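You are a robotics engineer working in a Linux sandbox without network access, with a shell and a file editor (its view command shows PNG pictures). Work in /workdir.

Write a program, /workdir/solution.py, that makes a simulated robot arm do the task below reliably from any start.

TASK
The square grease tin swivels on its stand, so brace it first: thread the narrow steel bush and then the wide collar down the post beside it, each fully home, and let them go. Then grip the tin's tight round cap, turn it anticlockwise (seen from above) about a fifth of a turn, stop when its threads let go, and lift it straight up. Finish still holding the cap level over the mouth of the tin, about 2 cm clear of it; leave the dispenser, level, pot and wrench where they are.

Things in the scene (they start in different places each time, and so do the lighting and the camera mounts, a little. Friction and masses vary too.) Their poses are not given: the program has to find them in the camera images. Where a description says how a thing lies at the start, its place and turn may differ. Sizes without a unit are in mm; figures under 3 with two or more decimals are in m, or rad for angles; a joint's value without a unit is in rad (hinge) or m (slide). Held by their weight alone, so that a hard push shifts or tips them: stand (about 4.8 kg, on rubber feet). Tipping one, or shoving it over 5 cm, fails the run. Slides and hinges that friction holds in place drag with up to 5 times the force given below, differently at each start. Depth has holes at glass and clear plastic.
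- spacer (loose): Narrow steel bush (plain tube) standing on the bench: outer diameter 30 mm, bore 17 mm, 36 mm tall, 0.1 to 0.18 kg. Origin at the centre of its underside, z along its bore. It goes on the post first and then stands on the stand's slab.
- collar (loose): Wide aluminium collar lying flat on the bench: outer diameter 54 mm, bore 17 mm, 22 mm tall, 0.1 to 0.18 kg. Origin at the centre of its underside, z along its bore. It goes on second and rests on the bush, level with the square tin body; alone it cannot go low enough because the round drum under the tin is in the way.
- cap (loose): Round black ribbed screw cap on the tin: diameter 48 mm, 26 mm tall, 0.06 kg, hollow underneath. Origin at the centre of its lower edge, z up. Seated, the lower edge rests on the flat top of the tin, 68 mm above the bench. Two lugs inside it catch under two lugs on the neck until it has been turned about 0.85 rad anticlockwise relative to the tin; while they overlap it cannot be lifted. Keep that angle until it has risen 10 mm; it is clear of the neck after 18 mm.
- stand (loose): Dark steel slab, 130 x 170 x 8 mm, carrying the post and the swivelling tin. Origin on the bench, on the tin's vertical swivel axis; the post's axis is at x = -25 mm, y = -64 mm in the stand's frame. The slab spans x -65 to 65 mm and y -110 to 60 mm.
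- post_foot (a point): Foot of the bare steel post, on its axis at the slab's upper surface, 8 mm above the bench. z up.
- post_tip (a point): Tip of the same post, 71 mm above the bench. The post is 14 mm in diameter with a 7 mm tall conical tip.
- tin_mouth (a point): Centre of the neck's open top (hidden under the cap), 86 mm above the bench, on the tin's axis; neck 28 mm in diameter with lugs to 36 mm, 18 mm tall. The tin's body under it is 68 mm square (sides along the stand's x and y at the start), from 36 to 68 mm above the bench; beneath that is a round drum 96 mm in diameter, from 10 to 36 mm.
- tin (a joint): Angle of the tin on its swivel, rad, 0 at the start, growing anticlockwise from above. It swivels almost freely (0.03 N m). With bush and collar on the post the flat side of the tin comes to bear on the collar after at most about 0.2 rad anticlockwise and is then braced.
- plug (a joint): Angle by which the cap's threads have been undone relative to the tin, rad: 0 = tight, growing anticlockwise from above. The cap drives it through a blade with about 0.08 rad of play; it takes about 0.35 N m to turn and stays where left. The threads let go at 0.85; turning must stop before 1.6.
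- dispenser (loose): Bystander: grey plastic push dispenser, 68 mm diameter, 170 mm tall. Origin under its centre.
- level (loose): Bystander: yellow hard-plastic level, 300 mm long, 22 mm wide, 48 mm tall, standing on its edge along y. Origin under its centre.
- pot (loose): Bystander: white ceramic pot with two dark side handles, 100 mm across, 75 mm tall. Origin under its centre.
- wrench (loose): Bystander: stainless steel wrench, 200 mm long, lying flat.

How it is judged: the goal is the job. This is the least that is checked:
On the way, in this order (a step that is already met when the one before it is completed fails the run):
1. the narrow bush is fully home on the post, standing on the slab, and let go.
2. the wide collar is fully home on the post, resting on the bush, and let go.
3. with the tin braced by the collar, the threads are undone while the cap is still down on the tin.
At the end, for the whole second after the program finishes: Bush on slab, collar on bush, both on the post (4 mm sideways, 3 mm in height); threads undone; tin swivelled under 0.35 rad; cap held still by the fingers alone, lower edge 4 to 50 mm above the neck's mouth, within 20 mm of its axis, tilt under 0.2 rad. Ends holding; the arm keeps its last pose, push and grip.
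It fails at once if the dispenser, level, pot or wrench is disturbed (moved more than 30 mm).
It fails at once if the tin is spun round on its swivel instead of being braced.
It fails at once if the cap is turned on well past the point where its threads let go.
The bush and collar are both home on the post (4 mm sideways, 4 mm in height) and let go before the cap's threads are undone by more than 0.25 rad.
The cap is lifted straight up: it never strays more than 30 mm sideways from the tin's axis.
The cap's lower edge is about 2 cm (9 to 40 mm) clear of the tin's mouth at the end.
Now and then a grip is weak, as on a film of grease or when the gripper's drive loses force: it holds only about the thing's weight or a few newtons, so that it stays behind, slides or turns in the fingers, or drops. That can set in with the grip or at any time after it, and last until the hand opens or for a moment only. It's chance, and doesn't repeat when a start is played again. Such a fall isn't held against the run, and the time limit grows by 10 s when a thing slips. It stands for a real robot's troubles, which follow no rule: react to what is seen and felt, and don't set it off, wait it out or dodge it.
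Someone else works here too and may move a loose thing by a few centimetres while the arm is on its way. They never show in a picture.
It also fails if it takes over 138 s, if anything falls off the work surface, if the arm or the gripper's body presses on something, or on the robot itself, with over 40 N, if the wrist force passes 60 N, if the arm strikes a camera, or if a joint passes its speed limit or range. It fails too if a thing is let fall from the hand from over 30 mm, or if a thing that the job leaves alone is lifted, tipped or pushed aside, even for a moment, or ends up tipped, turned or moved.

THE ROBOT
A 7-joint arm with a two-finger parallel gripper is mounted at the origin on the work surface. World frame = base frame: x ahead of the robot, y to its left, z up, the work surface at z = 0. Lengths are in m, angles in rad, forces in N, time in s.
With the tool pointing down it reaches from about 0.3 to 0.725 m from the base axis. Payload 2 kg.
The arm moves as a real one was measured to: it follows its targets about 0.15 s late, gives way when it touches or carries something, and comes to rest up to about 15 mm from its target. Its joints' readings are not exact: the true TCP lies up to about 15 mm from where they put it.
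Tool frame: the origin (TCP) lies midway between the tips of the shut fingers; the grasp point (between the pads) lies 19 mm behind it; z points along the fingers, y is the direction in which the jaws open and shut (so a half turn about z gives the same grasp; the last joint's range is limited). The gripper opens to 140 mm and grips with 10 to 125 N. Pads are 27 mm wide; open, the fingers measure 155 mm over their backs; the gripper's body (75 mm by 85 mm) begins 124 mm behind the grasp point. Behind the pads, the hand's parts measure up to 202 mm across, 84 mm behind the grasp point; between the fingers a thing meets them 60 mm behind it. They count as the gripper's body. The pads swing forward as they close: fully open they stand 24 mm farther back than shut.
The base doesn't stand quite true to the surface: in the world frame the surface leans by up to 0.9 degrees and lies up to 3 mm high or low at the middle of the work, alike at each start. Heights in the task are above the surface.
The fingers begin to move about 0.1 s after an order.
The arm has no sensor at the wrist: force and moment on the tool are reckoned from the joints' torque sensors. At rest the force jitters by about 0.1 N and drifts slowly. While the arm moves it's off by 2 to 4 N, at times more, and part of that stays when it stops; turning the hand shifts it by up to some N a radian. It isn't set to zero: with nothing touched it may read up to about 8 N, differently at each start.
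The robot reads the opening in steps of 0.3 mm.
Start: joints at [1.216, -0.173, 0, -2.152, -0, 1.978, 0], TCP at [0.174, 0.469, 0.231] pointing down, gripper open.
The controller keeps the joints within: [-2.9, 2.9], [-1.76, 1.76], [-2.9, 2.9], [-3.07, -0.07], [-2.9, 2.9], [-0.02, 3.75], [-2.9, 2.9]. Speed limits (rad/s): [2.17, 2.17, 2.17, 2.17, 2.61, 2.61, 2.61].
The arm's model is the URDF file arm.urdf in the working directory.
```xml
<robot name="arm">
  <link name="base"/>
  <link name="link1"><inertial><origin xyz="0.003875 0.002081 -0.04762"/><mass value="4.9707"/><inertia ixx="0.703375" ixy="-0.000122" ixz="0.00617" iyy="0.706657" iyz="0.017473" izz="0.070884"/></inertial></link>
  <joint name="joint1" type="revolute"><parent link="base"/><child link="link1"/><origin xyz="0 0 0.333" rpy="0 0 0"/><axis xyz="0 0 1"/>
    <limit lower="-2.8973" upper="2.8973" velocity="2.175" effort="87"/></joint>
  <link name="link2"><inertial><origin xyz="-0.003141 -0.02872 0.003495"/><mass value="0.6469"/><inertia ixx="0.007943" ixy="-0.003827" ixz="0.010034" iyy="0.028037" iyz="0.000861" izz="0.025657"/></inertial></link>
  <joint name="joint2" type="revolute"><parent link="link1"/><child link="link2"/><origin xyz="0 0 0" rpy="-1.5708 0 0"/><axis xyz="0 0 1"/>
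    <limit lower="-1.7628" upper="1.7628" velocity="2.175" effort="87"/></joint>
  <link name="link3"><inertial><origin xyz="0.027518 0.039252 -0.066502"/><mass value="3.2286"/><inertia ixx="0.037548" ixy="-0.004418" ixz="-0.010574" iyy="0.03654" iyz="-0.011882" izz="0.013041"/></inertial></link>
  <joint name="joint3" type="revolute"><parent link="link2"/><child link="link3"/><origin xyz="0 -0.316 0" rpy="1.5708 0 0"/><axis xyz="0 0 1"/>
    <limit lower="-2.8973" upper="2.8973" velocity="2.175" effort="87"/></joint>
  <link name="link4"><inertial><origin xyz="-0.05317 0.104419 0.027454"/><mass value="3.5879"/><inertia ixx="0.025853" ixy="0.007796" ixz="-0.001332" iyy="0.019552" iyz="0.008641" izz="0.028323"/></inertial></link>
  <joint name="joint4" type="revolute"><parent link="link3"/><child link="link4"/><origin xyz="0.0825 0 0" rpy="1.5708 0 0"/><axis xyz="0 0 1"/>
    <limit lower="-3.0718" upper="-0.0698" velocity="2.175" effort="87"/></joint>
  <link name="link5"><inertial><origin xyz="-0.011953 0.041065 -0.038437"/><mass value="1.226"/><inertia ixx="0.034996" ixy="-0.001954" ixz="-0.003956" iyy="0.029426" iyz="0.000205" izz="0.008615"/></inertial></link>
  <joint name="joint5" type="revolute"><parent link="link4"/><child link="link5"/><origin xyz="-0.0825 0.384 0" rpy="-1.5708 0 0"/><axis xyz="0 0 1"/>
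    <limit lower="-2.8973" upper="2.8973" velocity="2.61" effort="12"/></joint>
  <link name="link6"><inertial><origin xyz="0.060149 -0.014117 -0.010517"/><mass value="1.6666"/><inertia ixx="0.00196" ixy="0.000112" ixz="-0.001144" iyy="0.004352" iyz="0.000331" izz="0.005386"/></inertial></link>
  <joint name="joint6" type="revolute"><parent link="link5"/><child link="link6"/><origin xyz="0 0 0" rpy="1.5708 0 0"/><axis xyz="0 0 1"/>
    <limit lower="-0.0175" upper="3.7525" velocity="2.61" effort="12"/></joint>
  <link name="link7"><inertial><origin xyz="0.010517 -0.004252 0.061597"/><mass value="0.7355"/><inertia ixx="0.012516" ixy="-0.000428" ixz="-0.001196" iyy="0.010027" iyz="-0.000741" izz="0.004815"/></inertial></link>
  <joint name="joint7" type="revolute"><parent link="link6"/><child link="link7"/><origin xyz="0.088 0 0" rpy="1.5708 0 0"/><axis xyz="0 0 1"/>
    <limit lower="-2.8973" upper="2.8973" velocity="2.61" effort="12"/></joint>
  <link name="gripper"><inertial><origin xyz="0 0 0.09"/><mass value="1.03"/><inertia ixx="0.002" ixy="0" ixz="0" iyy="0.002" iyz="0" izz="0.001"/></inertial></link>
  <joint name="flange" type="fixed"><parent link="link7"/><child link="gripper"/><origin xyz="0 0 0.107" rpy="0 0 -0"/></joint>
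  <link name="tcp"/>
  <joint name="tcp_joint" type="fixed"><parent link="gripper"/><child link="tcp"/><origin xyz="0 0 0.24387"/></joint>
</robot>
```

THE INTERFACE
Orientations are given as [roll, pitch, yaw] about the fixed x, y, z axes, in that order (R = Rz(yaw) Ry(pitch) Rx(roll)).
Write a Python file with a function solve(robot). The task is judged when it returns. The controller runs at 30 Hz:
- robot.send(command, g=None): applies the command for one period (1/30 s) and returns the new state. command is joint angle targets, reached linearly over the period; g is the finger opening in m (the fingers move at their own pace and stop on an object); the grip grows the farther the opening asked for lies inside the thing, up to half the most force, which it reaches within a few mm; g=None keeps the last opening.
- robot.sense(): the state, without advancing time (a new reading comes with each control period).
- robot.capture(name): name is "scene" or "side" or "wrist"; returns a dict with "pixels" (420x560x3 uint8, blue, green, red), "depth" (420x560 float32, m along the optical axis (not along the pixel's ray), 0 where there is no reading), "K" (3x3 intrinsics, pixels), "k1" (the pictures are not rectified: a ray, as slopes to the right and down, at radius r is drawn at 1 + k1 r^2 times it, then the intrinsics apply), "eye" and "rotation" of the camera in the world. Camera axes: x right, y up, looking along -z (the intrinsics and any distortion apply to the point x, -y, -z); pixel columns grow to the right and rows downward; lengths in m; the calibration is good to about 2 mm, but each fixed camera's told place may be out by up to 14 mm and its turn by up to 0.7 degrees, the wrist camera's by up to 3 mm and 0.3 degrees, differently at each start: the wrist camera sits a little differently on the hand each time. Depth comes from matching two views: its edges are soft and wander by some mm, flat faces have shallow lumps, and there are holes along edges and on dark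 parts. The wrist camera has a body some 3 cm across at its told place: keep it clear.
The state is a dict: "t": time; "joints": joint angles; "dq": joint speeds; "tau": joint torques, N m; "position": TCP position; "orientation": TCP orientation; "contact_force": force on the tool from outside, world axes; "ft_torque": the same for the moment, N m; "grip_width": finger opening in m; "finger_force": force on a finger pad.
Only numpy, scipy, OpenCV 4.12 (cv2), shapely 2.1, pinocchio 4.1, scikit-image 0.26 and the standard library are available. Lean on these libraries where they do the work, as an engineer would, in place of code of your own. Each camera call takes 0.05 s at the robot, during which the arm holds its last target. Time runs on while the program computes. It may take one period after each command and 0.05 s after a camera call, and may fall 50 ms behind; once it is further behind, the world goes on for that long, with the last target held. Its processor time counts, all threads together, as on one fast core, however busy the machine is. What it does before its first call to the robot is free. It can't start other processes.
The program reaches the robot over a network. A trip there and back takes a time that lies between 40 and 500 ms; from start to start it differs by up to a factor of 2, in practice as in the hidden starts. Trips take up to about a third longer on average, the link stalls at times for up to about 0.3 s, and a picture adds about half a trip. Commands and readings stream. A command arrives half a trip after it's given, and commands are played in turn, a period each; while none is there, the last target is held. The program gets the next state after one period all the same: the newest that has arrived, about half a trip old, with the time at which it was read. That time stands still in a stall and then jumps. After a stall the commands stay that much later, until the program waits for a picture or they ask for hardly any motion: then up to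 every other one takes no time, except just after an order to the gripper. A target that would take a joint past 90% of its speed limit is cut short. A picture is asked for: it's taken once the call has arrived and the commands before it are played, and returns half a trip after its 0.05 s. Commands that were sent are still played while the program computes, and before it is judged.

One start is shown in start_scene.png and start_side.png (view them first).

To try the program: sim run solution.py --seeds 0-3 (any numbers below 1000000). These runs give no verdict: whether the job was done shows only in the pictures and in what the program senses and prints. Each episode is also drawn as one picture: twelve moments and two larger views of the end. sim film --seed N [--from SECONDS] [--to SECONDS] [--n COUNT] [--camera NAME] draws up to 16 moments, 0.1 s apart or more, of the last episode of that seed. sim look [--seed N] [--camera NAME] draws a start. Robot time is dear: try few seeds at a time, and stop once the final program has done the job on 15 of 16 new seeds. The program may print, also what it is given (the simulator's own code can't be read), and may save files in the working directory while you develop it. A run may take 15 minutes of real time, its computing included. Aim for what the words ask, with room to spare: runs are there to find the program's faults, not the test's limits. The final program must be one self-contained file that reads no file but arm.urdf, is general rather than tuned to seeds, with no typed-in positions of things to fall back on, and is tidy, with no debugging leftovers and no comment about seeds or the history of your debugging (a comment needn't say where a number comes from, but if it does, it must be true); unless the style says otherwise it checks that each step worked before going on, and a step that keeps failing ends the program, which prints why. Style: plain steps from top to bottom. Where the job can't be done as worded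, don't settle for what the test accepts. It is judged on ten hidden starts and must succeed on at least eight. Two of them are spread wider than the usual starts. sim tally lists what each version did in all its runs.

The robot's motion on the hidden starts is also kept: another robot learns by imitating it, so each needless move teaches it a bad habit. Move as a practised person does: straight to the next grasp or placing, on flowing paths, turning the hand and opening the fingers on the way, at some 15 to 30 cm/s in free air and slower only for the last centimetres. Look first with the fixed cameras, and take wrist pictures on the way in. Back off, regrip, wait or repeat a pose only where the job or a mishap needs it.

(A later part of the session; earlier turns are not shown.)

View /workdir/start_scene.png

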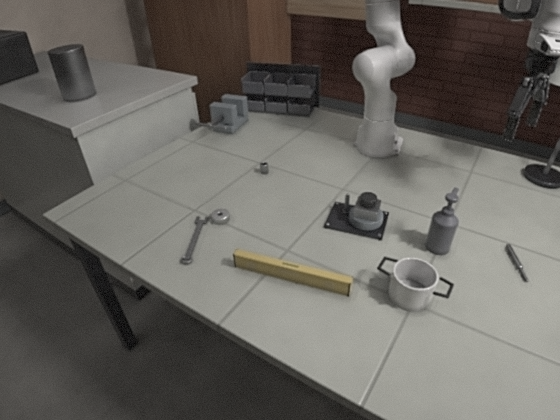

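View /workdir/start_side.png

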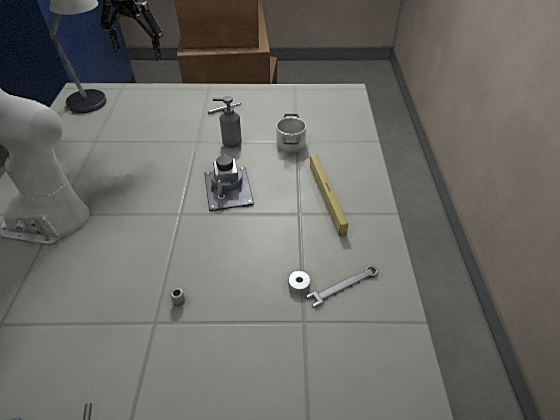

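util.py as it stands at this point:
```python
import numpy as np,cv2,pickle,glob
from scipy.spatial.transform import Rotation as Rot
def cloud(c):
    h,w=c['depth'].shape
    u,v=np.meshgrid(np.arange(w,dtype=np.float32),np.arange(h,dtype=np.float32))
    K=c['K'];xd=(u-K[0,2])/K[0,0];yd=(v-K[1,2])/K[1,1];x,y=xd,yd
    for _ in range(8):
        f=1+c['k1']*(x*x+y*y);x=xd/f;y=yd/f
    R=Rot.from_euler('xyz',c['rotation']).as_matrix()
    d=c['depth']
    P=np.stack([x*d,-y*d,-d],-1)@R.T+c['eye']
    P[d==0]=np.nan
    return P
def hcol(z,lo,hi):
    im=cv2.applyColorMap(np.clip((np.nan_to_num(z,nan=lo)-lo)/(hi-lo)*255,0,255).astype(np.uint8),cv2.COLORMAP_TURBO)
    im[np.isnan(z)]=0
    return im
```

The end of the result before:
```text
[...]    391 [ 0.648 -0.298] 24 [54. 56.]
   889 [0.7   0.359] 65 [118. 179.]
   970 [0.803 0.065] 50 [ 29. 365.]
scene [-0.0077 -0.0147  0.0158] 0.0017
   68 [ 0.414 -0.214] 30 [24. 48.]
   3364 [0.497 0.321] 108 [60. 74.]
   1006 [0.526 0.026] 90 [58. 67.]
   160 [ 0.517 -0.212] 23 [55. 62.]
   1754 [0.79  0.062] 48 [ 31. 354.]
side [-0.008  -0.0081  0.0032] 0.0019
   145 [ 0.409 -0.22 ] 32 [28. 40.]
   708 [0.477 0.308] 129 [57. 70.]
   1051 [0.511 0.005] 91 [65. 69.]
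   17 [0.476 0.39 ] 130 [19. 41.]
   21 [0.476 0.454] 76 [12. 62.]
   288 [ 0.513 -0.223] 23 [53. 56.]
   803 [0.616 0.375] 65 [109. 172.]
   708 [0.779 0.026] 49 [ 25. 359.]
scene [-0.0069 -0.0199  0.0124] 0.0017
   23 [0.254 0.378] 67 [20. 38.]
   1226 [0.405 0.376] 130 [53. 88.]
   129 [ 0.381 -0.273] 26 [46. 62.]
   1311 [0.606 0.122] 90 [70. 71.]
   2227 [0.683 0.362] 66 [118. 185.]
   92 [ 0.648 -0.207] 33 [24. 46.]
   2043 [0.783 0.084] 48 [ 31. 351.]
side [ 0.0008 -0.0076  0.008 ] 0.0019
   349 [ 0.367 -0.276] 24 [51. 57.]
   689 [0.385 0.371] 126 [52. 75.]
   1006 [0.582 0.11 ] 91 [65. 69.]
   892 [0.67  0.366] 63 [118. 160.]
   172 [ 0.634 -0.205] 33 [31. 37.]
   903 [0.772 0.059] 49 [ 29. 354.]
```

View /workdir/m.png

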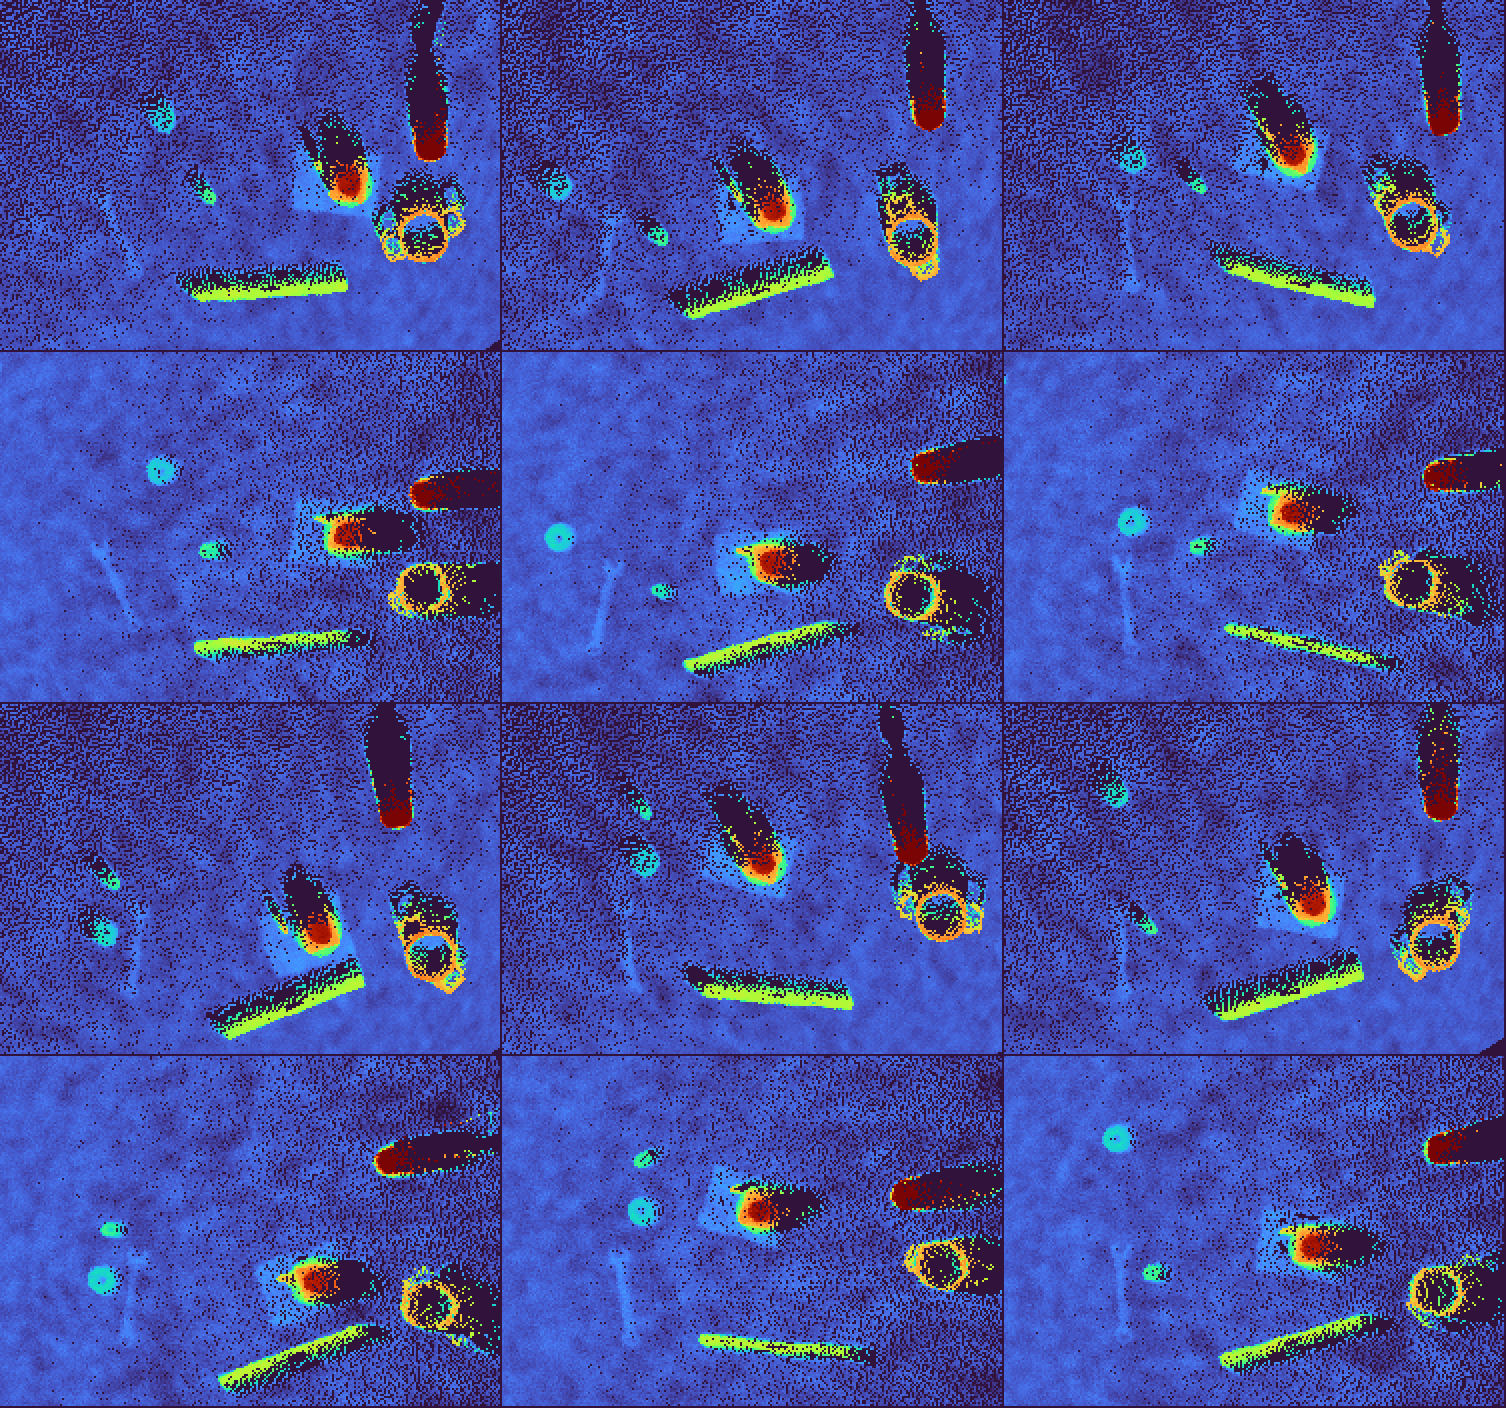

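```bash
cd /workdir; cat > ex1.py <<'E'
import pickle,time,numpy as np,pinocchio as pin
from scipy.spatial.transform import Rotation as Rot
M=pin.buildModelFromUrdf('arm.urdf');D=M.createData();F=M.getFrameId('tcp')
def ik(p,R,q):
    q=q.copy()
    for _ in range(6):
        J=pin.computeFrameJacobian(M,D,q,F,pin.LOCAL_WORLD_ALIGNED);T=pin.updateFramePlacement(M,D,F)
        e=np.r_[p-T.translation,pin.log3(R@T.rotation.T),-q[2]]
        q+=np.linalg.solve(np.vstack([J,np.eye(7)[2]]),e)
    return q
def RR(y): return Rot.from_euler('xyz',[np.pi,0,y]).as_matrix()
def solve(robot):
    s=robot.sense();st={'q':s['joints'].copy(),'p':s['position'].copy(),'y':s['orientation'][2]};log=[];pics=[]
    def go(p,y,T,g=None):
        p=np.array(p);p0,y0=st['p'],st['y'];n=int(T*30)
        for i in range(1,n+1):
            u=i/n;u=u**3*(10-15*u+6*u*u)
            st['p']=p0+(p-p0)*u;st['y']=y0+(y-y0)*u;st['q']=ik(st['p'],RR(st['y']),st['q'])
            s=robot.send(st['q'],g);log.append((st['p'].copy(),st['y'],st['q'].copy(),s))
    def hold(T,g=None):
        go(st['p'],st['y'],T,g);s=log[-1][3];print(round(s['t'],2),st['p'].round(3),((s['position']-st['p'])*1e3).round(1),((s['joints']-st['q'])*1e3).round(1),s['contact_force'].round(1),s['ft_torque'].round(2))
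    def pic(): pics.append((robot.capture('wrist'),robot.sense()))
    go([.56,.0,.22],-1.0,3,.08);pic();hold(1)
    go([.595,-.082,.12],-1.8,1.5);hold(1);pic()
    go([.595,-.082,.07],-1.8,1);hold(1);pic()
    go([.44,-.177,.10],-1.8,1.5,.09);hold(1);pic()
    go([.53,.08,.13],-2.1,2,.03);hold(1);pic()
    go([.54,.13,.11],-2.1,1);hold(1);pic()
    for d in ([.02,0,0],[-.04,0,0],[.02,0,0],[0,.02,0],[0,-.04,0],[0,.02,0],[0,0,.03],[0,0,-.03]):
        go(st['p']+d,-2.1,1.2);hold(.6)
    go([.57,.19,.16],-2.1,1,.08);hold(.5);pic()
    go([.57,.19,.16],-.85,2,0.0);hold(.5);pic()
    pickle.dump((log,pics),open('data/ex1.pkl','wb'))
E
sim run ex1.py --seeds 0
cat > plot.py <<'E'
import numpy as np,cv2
def plot(panels,t,W=1800,H=220,out='m.png'):
    ims=[];cols=[(0,0,220),(0,160,0),(220,0,0),(0,160,200),(160,0,160),(120,120,0),(0,0,0)]
    for name,Y in panels:
        Y=np.array(Y).reshape(len(t),-1);im=np.full((H,W,3),255,np.uint8);lo,hi=np.nanmin(Y),np.nanmax(Y)+1e-9
        X=60+(t-t[0])/(t[-1]-t[0])*(W-70)
        for s in range(int(t[0])+1,int(t[-1])+1):
            x=int(60+(s-t[0])/(t[-1]-t[0])*(W-70));cv2.line(im,(x,0),(x,H),(225,)*3);cv2.putText(im,str(s),(x,H-3),0,.35,(0,0,0))
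        for v in np.linspace(lo,hi,5):
            y=int(H-15-(v-lo)/(hi-lo)*(H-30));cv2.line(im,(60,y),(W,y),(225,)*3);cv2.putText(im,'%.3g'%v,(0,y),0,.4,(0,0,0))
        for k in range(Y.shape[1]):
            cv2.polylines(im,[np.c_[X,H-15-(Y[:,k]-lo)/(hi-lo)*(H-30)].astype(np.int32)],False,cols[k],1)
        cv2.putText(im,name,(70,12),0,.5,(0,0,0));ims.append(im)
    cv2.imwrite(out,np.vstack(ims))
E
python3 -c "
from util import *;from plot import plot
log,pics=pickle.load(open('data/ex1.pkl','rb'))
g=lambda k:np.array([l[3][k] for l in log]);t=g('t')
plot([('perr',(g('position')-[l[0] for l in log]).clip(-.02,.02)*1e3),('qerr',(g('joints')-[l[2] for l in log]).clip(-.04,.04)*1e3),('dq',g('dq')),('F',g('contact_force')),('T',g('ft_torque')),('w',g('grip_width'))],t)
I=[np.vstack([c['pixels'],hcol(cloud(c)[...,2],-.02,.12)]) for c,s in pics]
cv2.imwrite('m2.png',np.vstack([np.hstack(I[:4]),np.hstack(I[4:])]))
"
```

View /workdir/m.png

View /workdir/m2.png

```text
seed 0: ran (39.43 s, 0.05 s of it while the program computed)
  peaks (forces smoothed over 0.04 s; joint_speed as a share of its limit): {'wrist_N': 1.44, 'joint_speed': 0.44}
  printed:
    4.3 [0.56 0.   0.22] [ 0.8 -0.3 -2.2] [ 19.5 -12.7 -20.1 -25.1   0.   29.1 -12.6] [ 3.3 -7.1 -2.7] [-1.17 -0.32 -0.39]
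    6.85 [ 0.595 -0.082  0.12 ] [-9.  -0.  -0.3] [ 18.2  -9.8 -19.3 -10.7   0.  -15.9 -12.6] [ 0.4 -7.4 -3.1] [-1.06  0.05 -0.27]
    9.31 [ 0.595 -0.082  0.07 ] [-7.2 -0.6  0.4] [ 18.2  -0.9 -19.3   5.2   0.  -28.8 -12.3] [-0.5 -8.4 -2. ] [-1.26  0.15 -0.33]
    12.23 [ 0.44  -0.177  0.1  ] [-3.2  2.6 -3.1] [ 19.   18.8 -17.1  19.9   0.  -30.2  18.8] [ 0.9 -7.7 -3.1] [-1.17 -0.05 -0.26]
    15.73 [0.53 0.08 0.13] [ 0.1 -1.1 -1.5] [-18.4 -11.8  16.2 -23.1   0.   27.  -13.5] [-2.5 -8.9 -2.1] [-1.33  0.52 -0.39]
    18.16 [0.54 0.13 0.11] [-6.2 -2.3 -0.6] [-16.9 -10.   14.9 -12.9   0.   -5.7 -13.1] [-3.6 -9.7 -4.6] [-1.38  0.73 -0.41]
    20.42 [0.56 0.13 0.11] [-3.3 -0.5 -0.8] [ -8.8 -12.5   8.8 -20.6   0.   13.3  -5. ] [-2.  -7.1 -2.1] [-1.02  0.41 -0.29]
    22.15 [0.52 0.13 0.11] [-1.  -2.1 -3.9] [-12.4  20.3   8.8  20.5   0.  -22.3 -14.3] [-1.6 -6.9 -2.1] [-0.99  0.26 -0.24]
    24.02 [0.54 0.13 0.11] [-6.8 -1.1 -0.3] [ -3.6 -11.5   4.4 -14.2   0.   -5.7  -5.5] [-2.5 -8.6 -3.1] [-1.24  0.5  -0.35]
    25.78 [0.54 0.15 0.11] [-5.4 -3.7 -0.3] [ -8.4 -12.7   4.4 -16.5   0.   -1.  -14.6] [-1.6 -8.5 -1.7] [-1.28  0.33 -0.32]
    27.63 [0.54 0.11 0.11] [-0.3  1.4 -2.9] [ 7.7 13.  -4.8 11.8  0.  -9.6 19.5] [-0.5 -6.6 -3.5] [-0.89  0.17 -0.22]
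    29.35 [0.54 0.13 0.11] [-3.8 -3.2 -2.9] [ -5.    1.1   1.   -4.1   0.   -5.7 -14.2] [-1.3 -7.8 -2.8] [-1.11  0.3  -0.29]
    31.23 [0.54 0.13 0.14] [ 4.3 -1.3 -5.4] [ -5.    9.3   1.   -5.1   0.   23.6 -14.2] [-1.1 -8.7 -1.7] [-1.3   0.26 -0.32]
    32.98 [0.54 0.13 0.11] [-6.6 -3.8  0.5] [ -5.   -0.9   1.    5.8   0.  -30.  -14.2] [-3.5 -8.9 -0. ] [-1.39  0.55 -0.37]
    34.39 [0.57 0.19 0.16] [-0.2 -1.3 -0.6] [ -7.2 -21.5   5.1 -36.1   0.   36.1 -14.4] [-0.  -8.5 -3.1] [-1.24  0.16 -0.32]
    37.49 [0.57 0.19 0.16] [ 0.2 -1.1 -1.5] [ -7.1 -13.4   5.1 -26.1   0.   27.9  20.2] [ 4.6 -8.8 -1.5] [-1.45 -0.62 -0.49]
seed 0 drawn, picture: /workdir/pics/film_7_0.png
1 run
```

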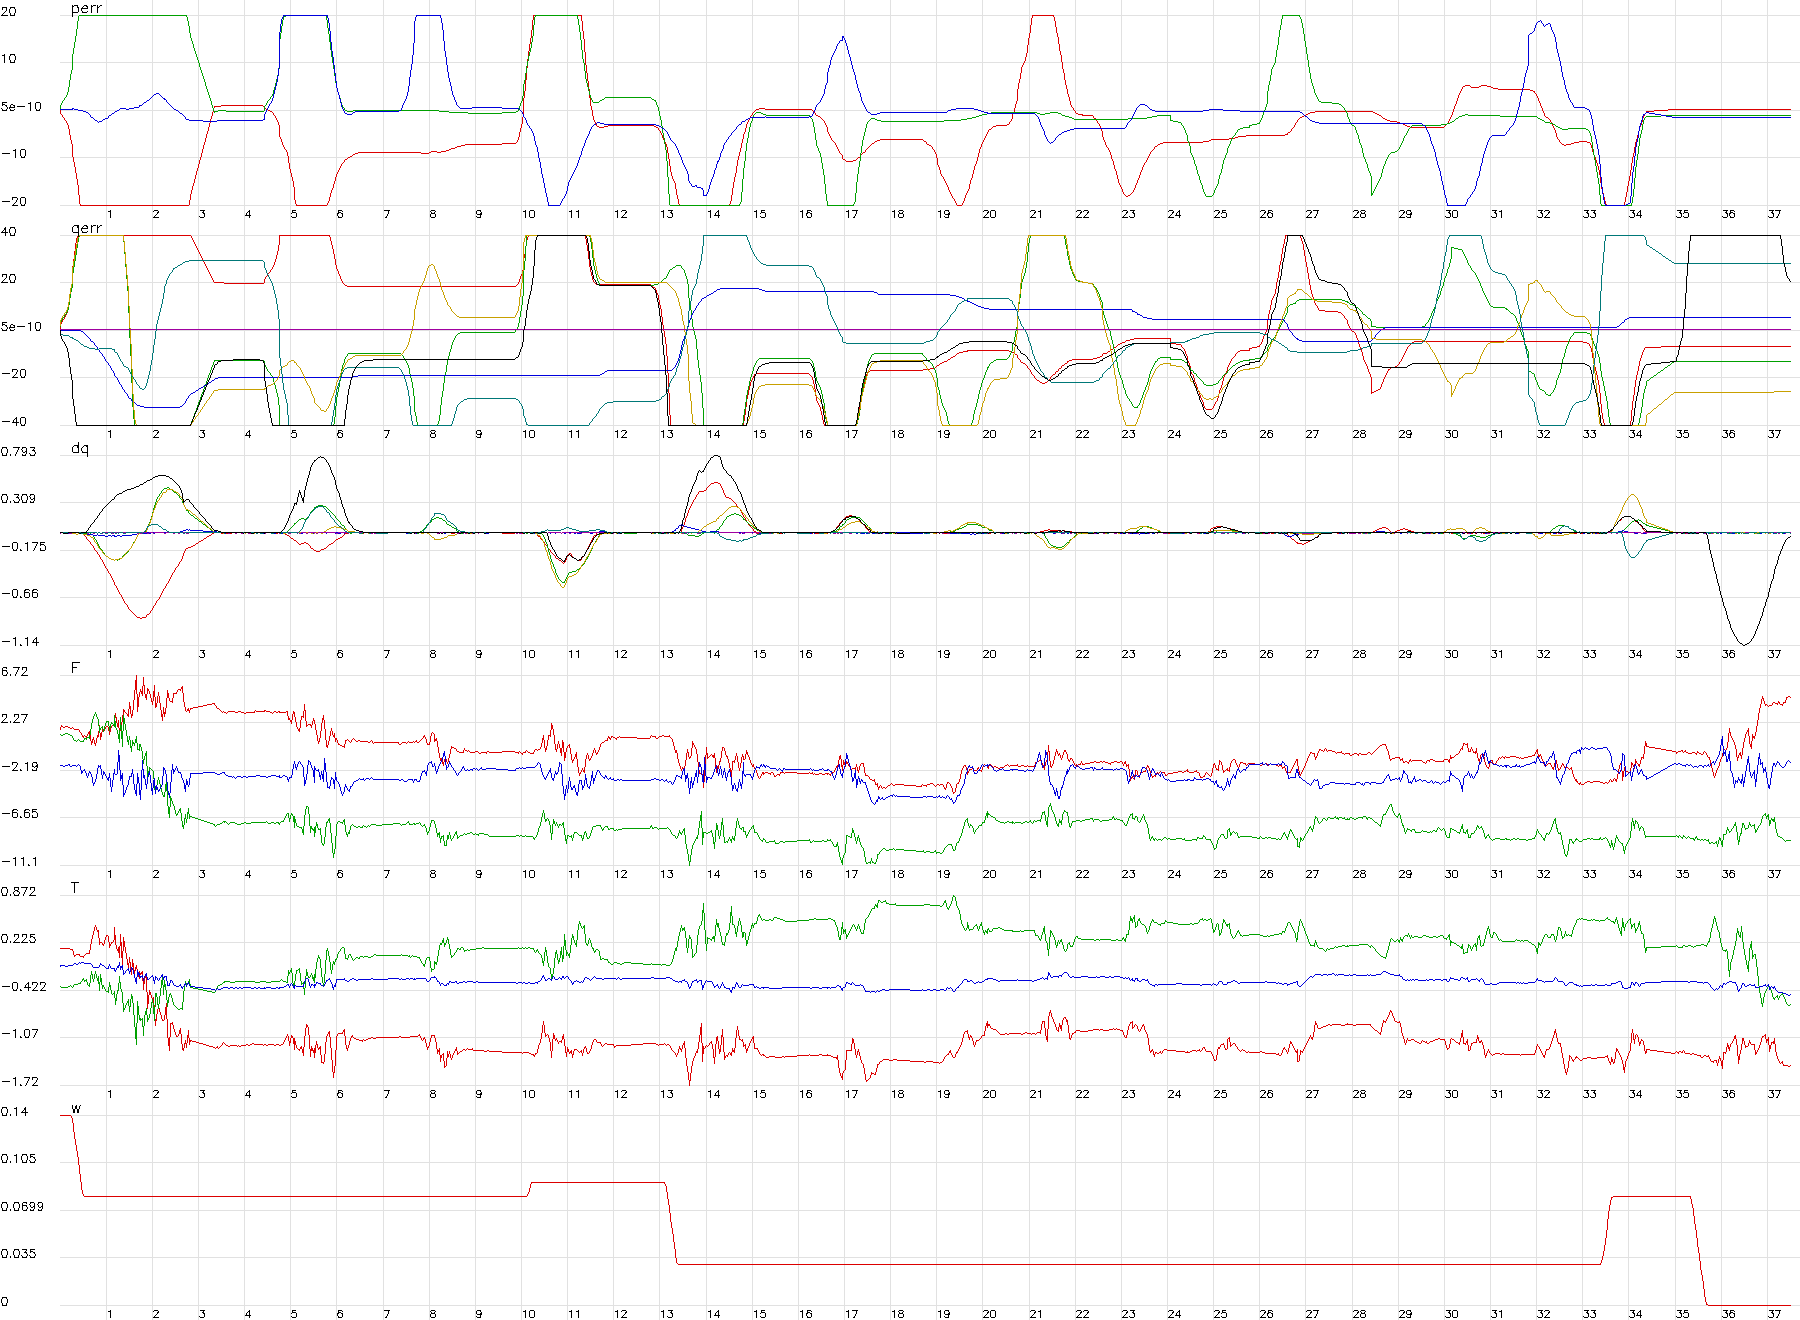

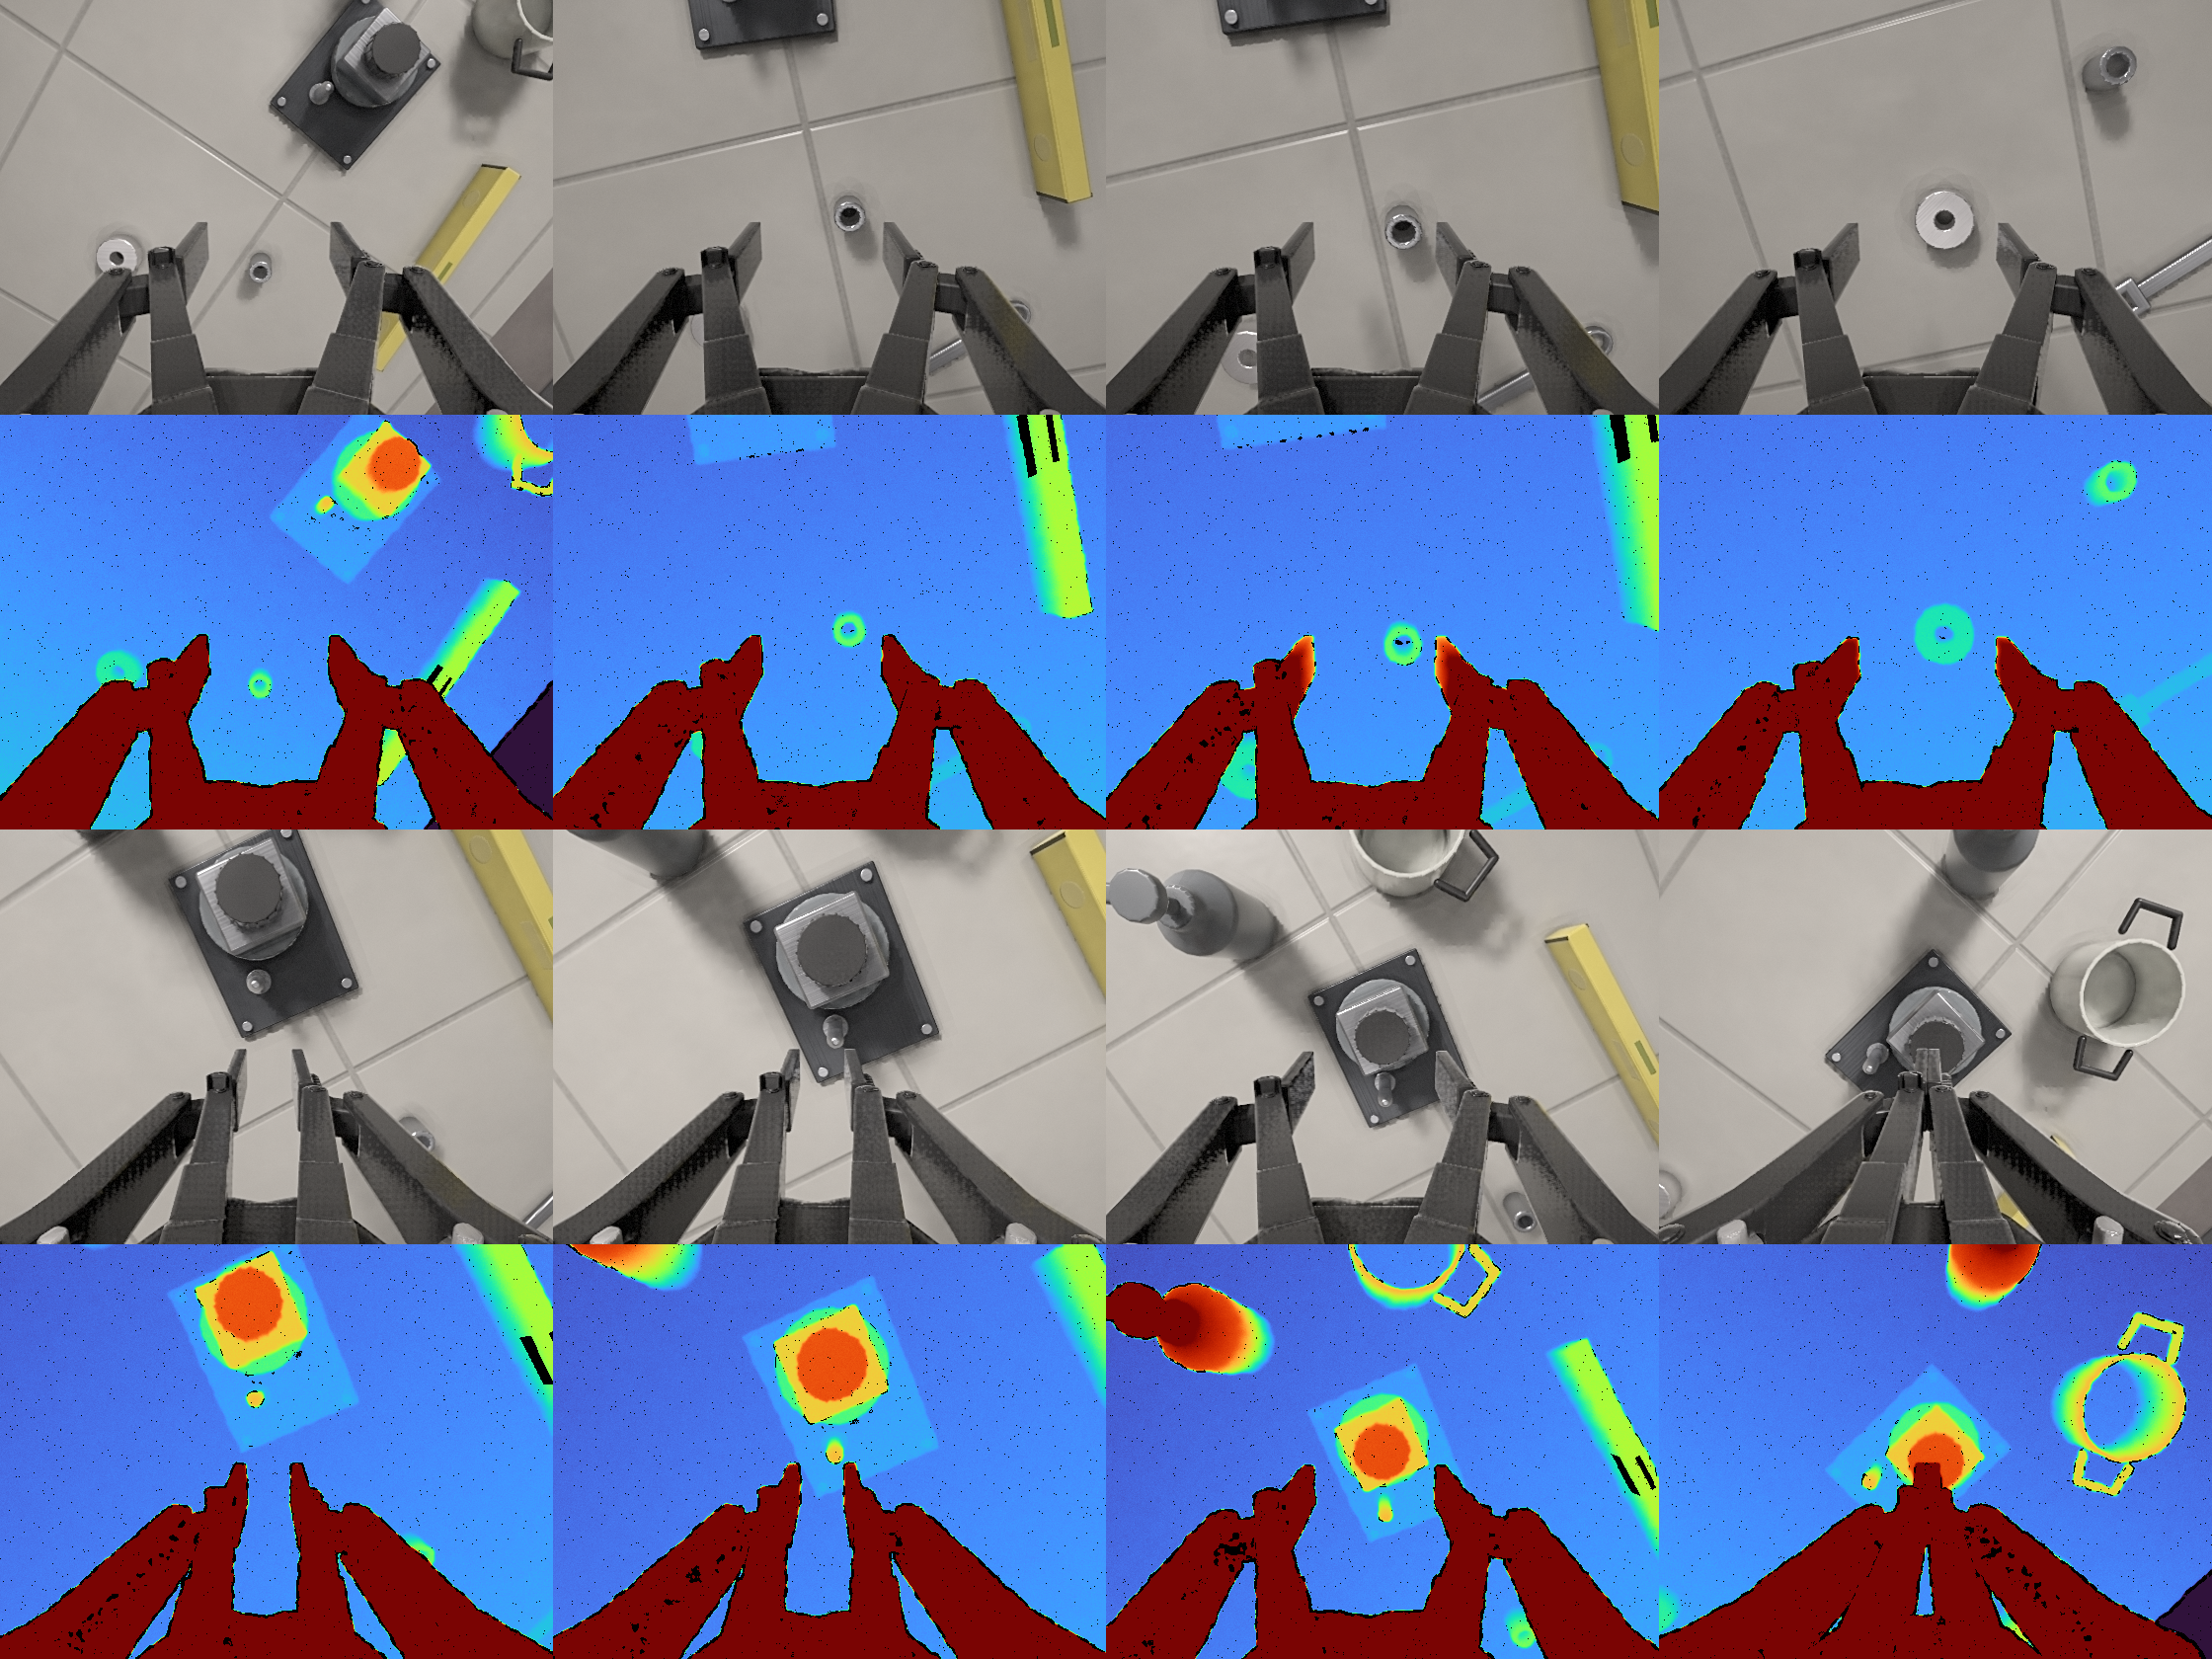

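```bash
cd /workdir; cat > fit.py <<'E'
from util import *
import pinocchio as pin
from plot import plot
np.set_printoptions(precision=2,suppress=True,linewidth=150)
M=pin.buildModelFromUrdf('arm.urdf');D=M.createData();F=M.getFrameId('tcp');FG=M.getFrameId('gripper')
log,pics=pickle.load(open('data/ex1.pkl','rb'))
g=lambda k:np.array([l[3][k] for l in log]);t=g('t');q=g('joints');dq=g('dq');qc=np.array([l[2] for l in log])
Kq=np.array([40,30,50,25,35,25,10.])
def K(q,kx,kr,f):
    J=pin.computeFrameJacobian(M,D,q,f,pin.LOCAL_WORLD_ALIGNED);return np.diag(Kq)+J.T@np.diag([kx]*3+[kr]*3)@J
rest=[i for i in range(1,len(t)-1) if abs(qc[i]-qc[i-8]).max()<1e-9 and abs(qc[i+1]-qc[i]).max()>1e-9]
for kx,f in((400,FG),(750,FG),(400,F),(750,F)):
    print(kx,f)
    for i in rest: print(round(t[i],1),K(q[i],kx,15,f)@(qc[i]-q[i]))
print(np.diff(t).round(3)[:200])
E
python3 fit.py
```

```text
400 17
4.3 [-0.89  0.3   0.9   1.04  0.08 -0.76  0.31]
6.8 [-0.84  0.02  0.87  1.08  0.15  0.87  0.3 ]
9.3 [-0.84 -0.22  0.88  0.32  0.18  1.11  0.3 ]
12.2 [-0.68 -1.62  0.94  0.09 -0.19  1.16 -0.44]
15.7 [ 0.82  0.33 -0.73  1.05  0.12 -0.69  0.3 ]
18.2 [ 0.77  0.07 -0.65  1.07  0.1   0.49  0.3 ]
20.4 [ 0.29  0.31 -0.5   1.09  0.03 -0.19  0.12]
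22.2 [ 0.76 -1.83 -0.17  0.06  0.11  0.86  0.3 ]
24.0 [-0.04  0.19 -0.41  1.1   0.05  0.49  0.15]
25.8 [0.68 0.29 0.12 1.11 0.12 0.33 0.3 ]
27.6 [-0.41 -1.21  0.14  0.08 -0.17  0.39 -0.44]
29.4 [ 0.55 -0.82  0.29  0.97  0.12  0.48  0.29]
31.2 [ 0.55 -1.37  0.29  0.79  0.12 -0.6   0.29]
33.0 [ 0.54 -0.21  0.29  0.32  0.12  1.16  0.29]
34.4 [ 0.41  0.98 -0.14  1.25  0.11 -0.95  0.33]
750 17
4.3 [-0.82  0.02  0.96  1.63  0.09 -0.57  0.31]
6.8 [-0.78  0.01  0.93  1.57  0.16  1.06  0.3 ]
9.3 [-0.78 -0.15  0.93  0.42  0.18  1.16  0.3 ]
12.2 [-0.82 -2.16  0.79  0.22 -0.19  1.14 -0.44]
15.7 [ 1.03  0.1  -0.51  1.66  0.13 -0.5   0.3 ]
18.2 [ 0.99 -0.01 -0.43  1.61  0.11  0.67  0.3 ]
20.4 [ 0.3   0.19 -0.49  1.66  0.03  0.01  0.12]
22.2 [ 1.13 -2.61  0.2   0.27  0.13  0.83  0.3 ]
24.0 [-0.12  0.16 -0.49  1.64  0.05  0.68  0.15]
25.8 [1.12 0.27 0.55 1.66 0.14 0.52 0.3 ]
27.6 [-0.72 -1.79 -0.17  0.27 -0.18  0.38 -0.44]
29.4 [ 0.98 -1.37  0.72  1.59  0.14  0.63  0.29]
31.2 [ 0.99 -2.45  0.73  1.49  0.15 -0.5   0.29]
33.0 [ 0.97 -0.11  0.71  0.41  0.14  1.21  0.29]
34.4 [ 0.68  0.99  0.12  1.83  0.13 -0.71  0.33]
400 19
4.3 [-0.9   0.18  0.89  0.65  0.1  -1.01  0.31]
6.8 [-0.61 -0.78  1.11  2.36  0.27  1.91  0.3 ]
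9.3 [-0.52 -0.92  1.23  1.64  0.31  2.03  0.3 ]
12.2 [-0.72 -1.94  0.91  1.32 -0.27  1.85 -0.44]
15.7 [ 0.81  0.27 -0.73  0.62  0.21 -0.84  0.3 ]
18.2 [ 0.69 -0.55 -0.72  1.95  0.16  1.22  0.3 ]
20.4 [ 0.22 -0.02 -0.57  1.27  0.01  0.08  0.12]
22.2 [ 0.71 -1.91 -0.21  0.81  0.24  1.23  0.3 ]
24.0 [-0.06 -0.47 -0.43  2.    0.01  1.25  0.15]
25.8 [ 0.65 -0.31  0.11  1.86  0.28  0.99  0.3 ]
27.6 [-0.38 -1.19  0.16  0.38 -0.28  0.51 -0.44]
29.4 [ 0.54 -1.22  0.3   1.69  0.29  1.02  0.29]
31.2 [ 0.55 -1.04  0.31  0.18  0.3  -1.07  0.29]
33.0 [ 0.53 -0.85  0.29  1.66  0.29  2.12  0.29]
34.4 [ 0.37  0.79 -0.16  0.82  0.2  -1.1   0.33]
750 19
4.3 [-0.84 -0.21  0.94  0.89  0.13 -1.04  0.31]
6.8 [-0.35 -1.5   1.38  3.98  0.37  3.02  0.3 ]
9.3 [-0.18 -1.46  1.59  2.89  0.43  2.88  0.3 ]
12.2 [-0.91 -2.75  0.73  2.54 -0.35  2.43 -0.44]
15.7 [ 1.03 -0.01 -0.51  0.87  0.29 -0.78  0.3 ]
18.2 [ 0.85 -1.17 -0.55  3.26  0.22  2.04  0.3 ]
20.4 [ 0.17 -0.43 -0.62  1.99 -0.01  0.51  0.12]
22.2 [ 1.03 -2.75  0.12  1.67  0.37  1.52  0.3 ]
24.0 [-0.16 -1.07 -0.53  3.33 -0.03  2.11  0.15]
25.8 [ 1.07 -0.85  0.54  3.05  0.44  1.76  0.3 ]
27.6 [-0.65 -1.75 -0.13  0.83 -0.39  0.6  -0.44]
29.4 [ 0.96 -2.12  0.74  2.95  0.46  1.65  0.29]
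31.2 [ 0.98 -1.82  0.76  0.35  0.48 -1.37  0.29]
33.0 [ 0.94 -1.31  0.73  2.93  0.46  3.01  0.29]
34.4 [ 0.61  0.63  0.09  1.03  0.3  -1.    0.33]
[0.   0.   0.   0.01 0.03 0.03 0.07 0.03 0.03 0.03 0.03 0.   0.06 0.03 0.03 0.03 0.02 0.03 0.03 0.03 0.03 0.03 0.03 0.06 0.03 0.06 0.03 0.03 0.02
 0.03 0.03 0.03 0.07 0.03 0.03 0.03 0.03 0.03 0.01 0.03 0.03 0.03 0.02 0.03 0.03 0.03 0.1  0.03 0.03 0.03 0.03 0.04 0.03 0.03 0.01 0.03 0.03 0.03
 0.02 0.03 0.03 0.03 0.07 0.03 0.02 0.02 0.03 0.03 0.08 0.03 0.02 0.   0.03 0.03 0.03 0.03 0.03 0.03 0.06 0.03 0.06 0.03 0.03 0.03 0.03 0.03 0.03
 0.   0.03 0.52 0.03 0.03 0.03 0.07 0.03 0.02 0.01 0.03 0.03 0.06 0.03 0.03 0.04 0.03 0.03 0.03 0.03 0.03 0.03 0.   0.02 0.03 0.03 0.1  0.03 0.
 0.03 0.03 0.03 0.07 0.03 0.02 0.   0.02 0.03 0.03 0.1  0.03 0.05 0.03 0.03 0.   0.02 0.03 0.03 0.09 0.03 0.03 0.03 0.03 0.03 0.01 0.03 0.03 0.05
 0.03 0.03 0.04 0.03 0.03 0.05 0.03 0.03 0.02 0.02 0.03 0.03 0.05 0.03 0.03 0.03 0.03 0.03 0.03 0.05 0.03 0.03 0.   0.03 0.03 0.03 0.09 0.03 0.03
 0.03 0.03 0.01 0.03 0.03 0.03 0.06 0.03 0.03 0.03 0.03 0.03 0.03 0.03 0.03 0.04 0.03 0.03 0.03 0.03 0.47 0.04 0.03 0.03 0.04 0.03]
```

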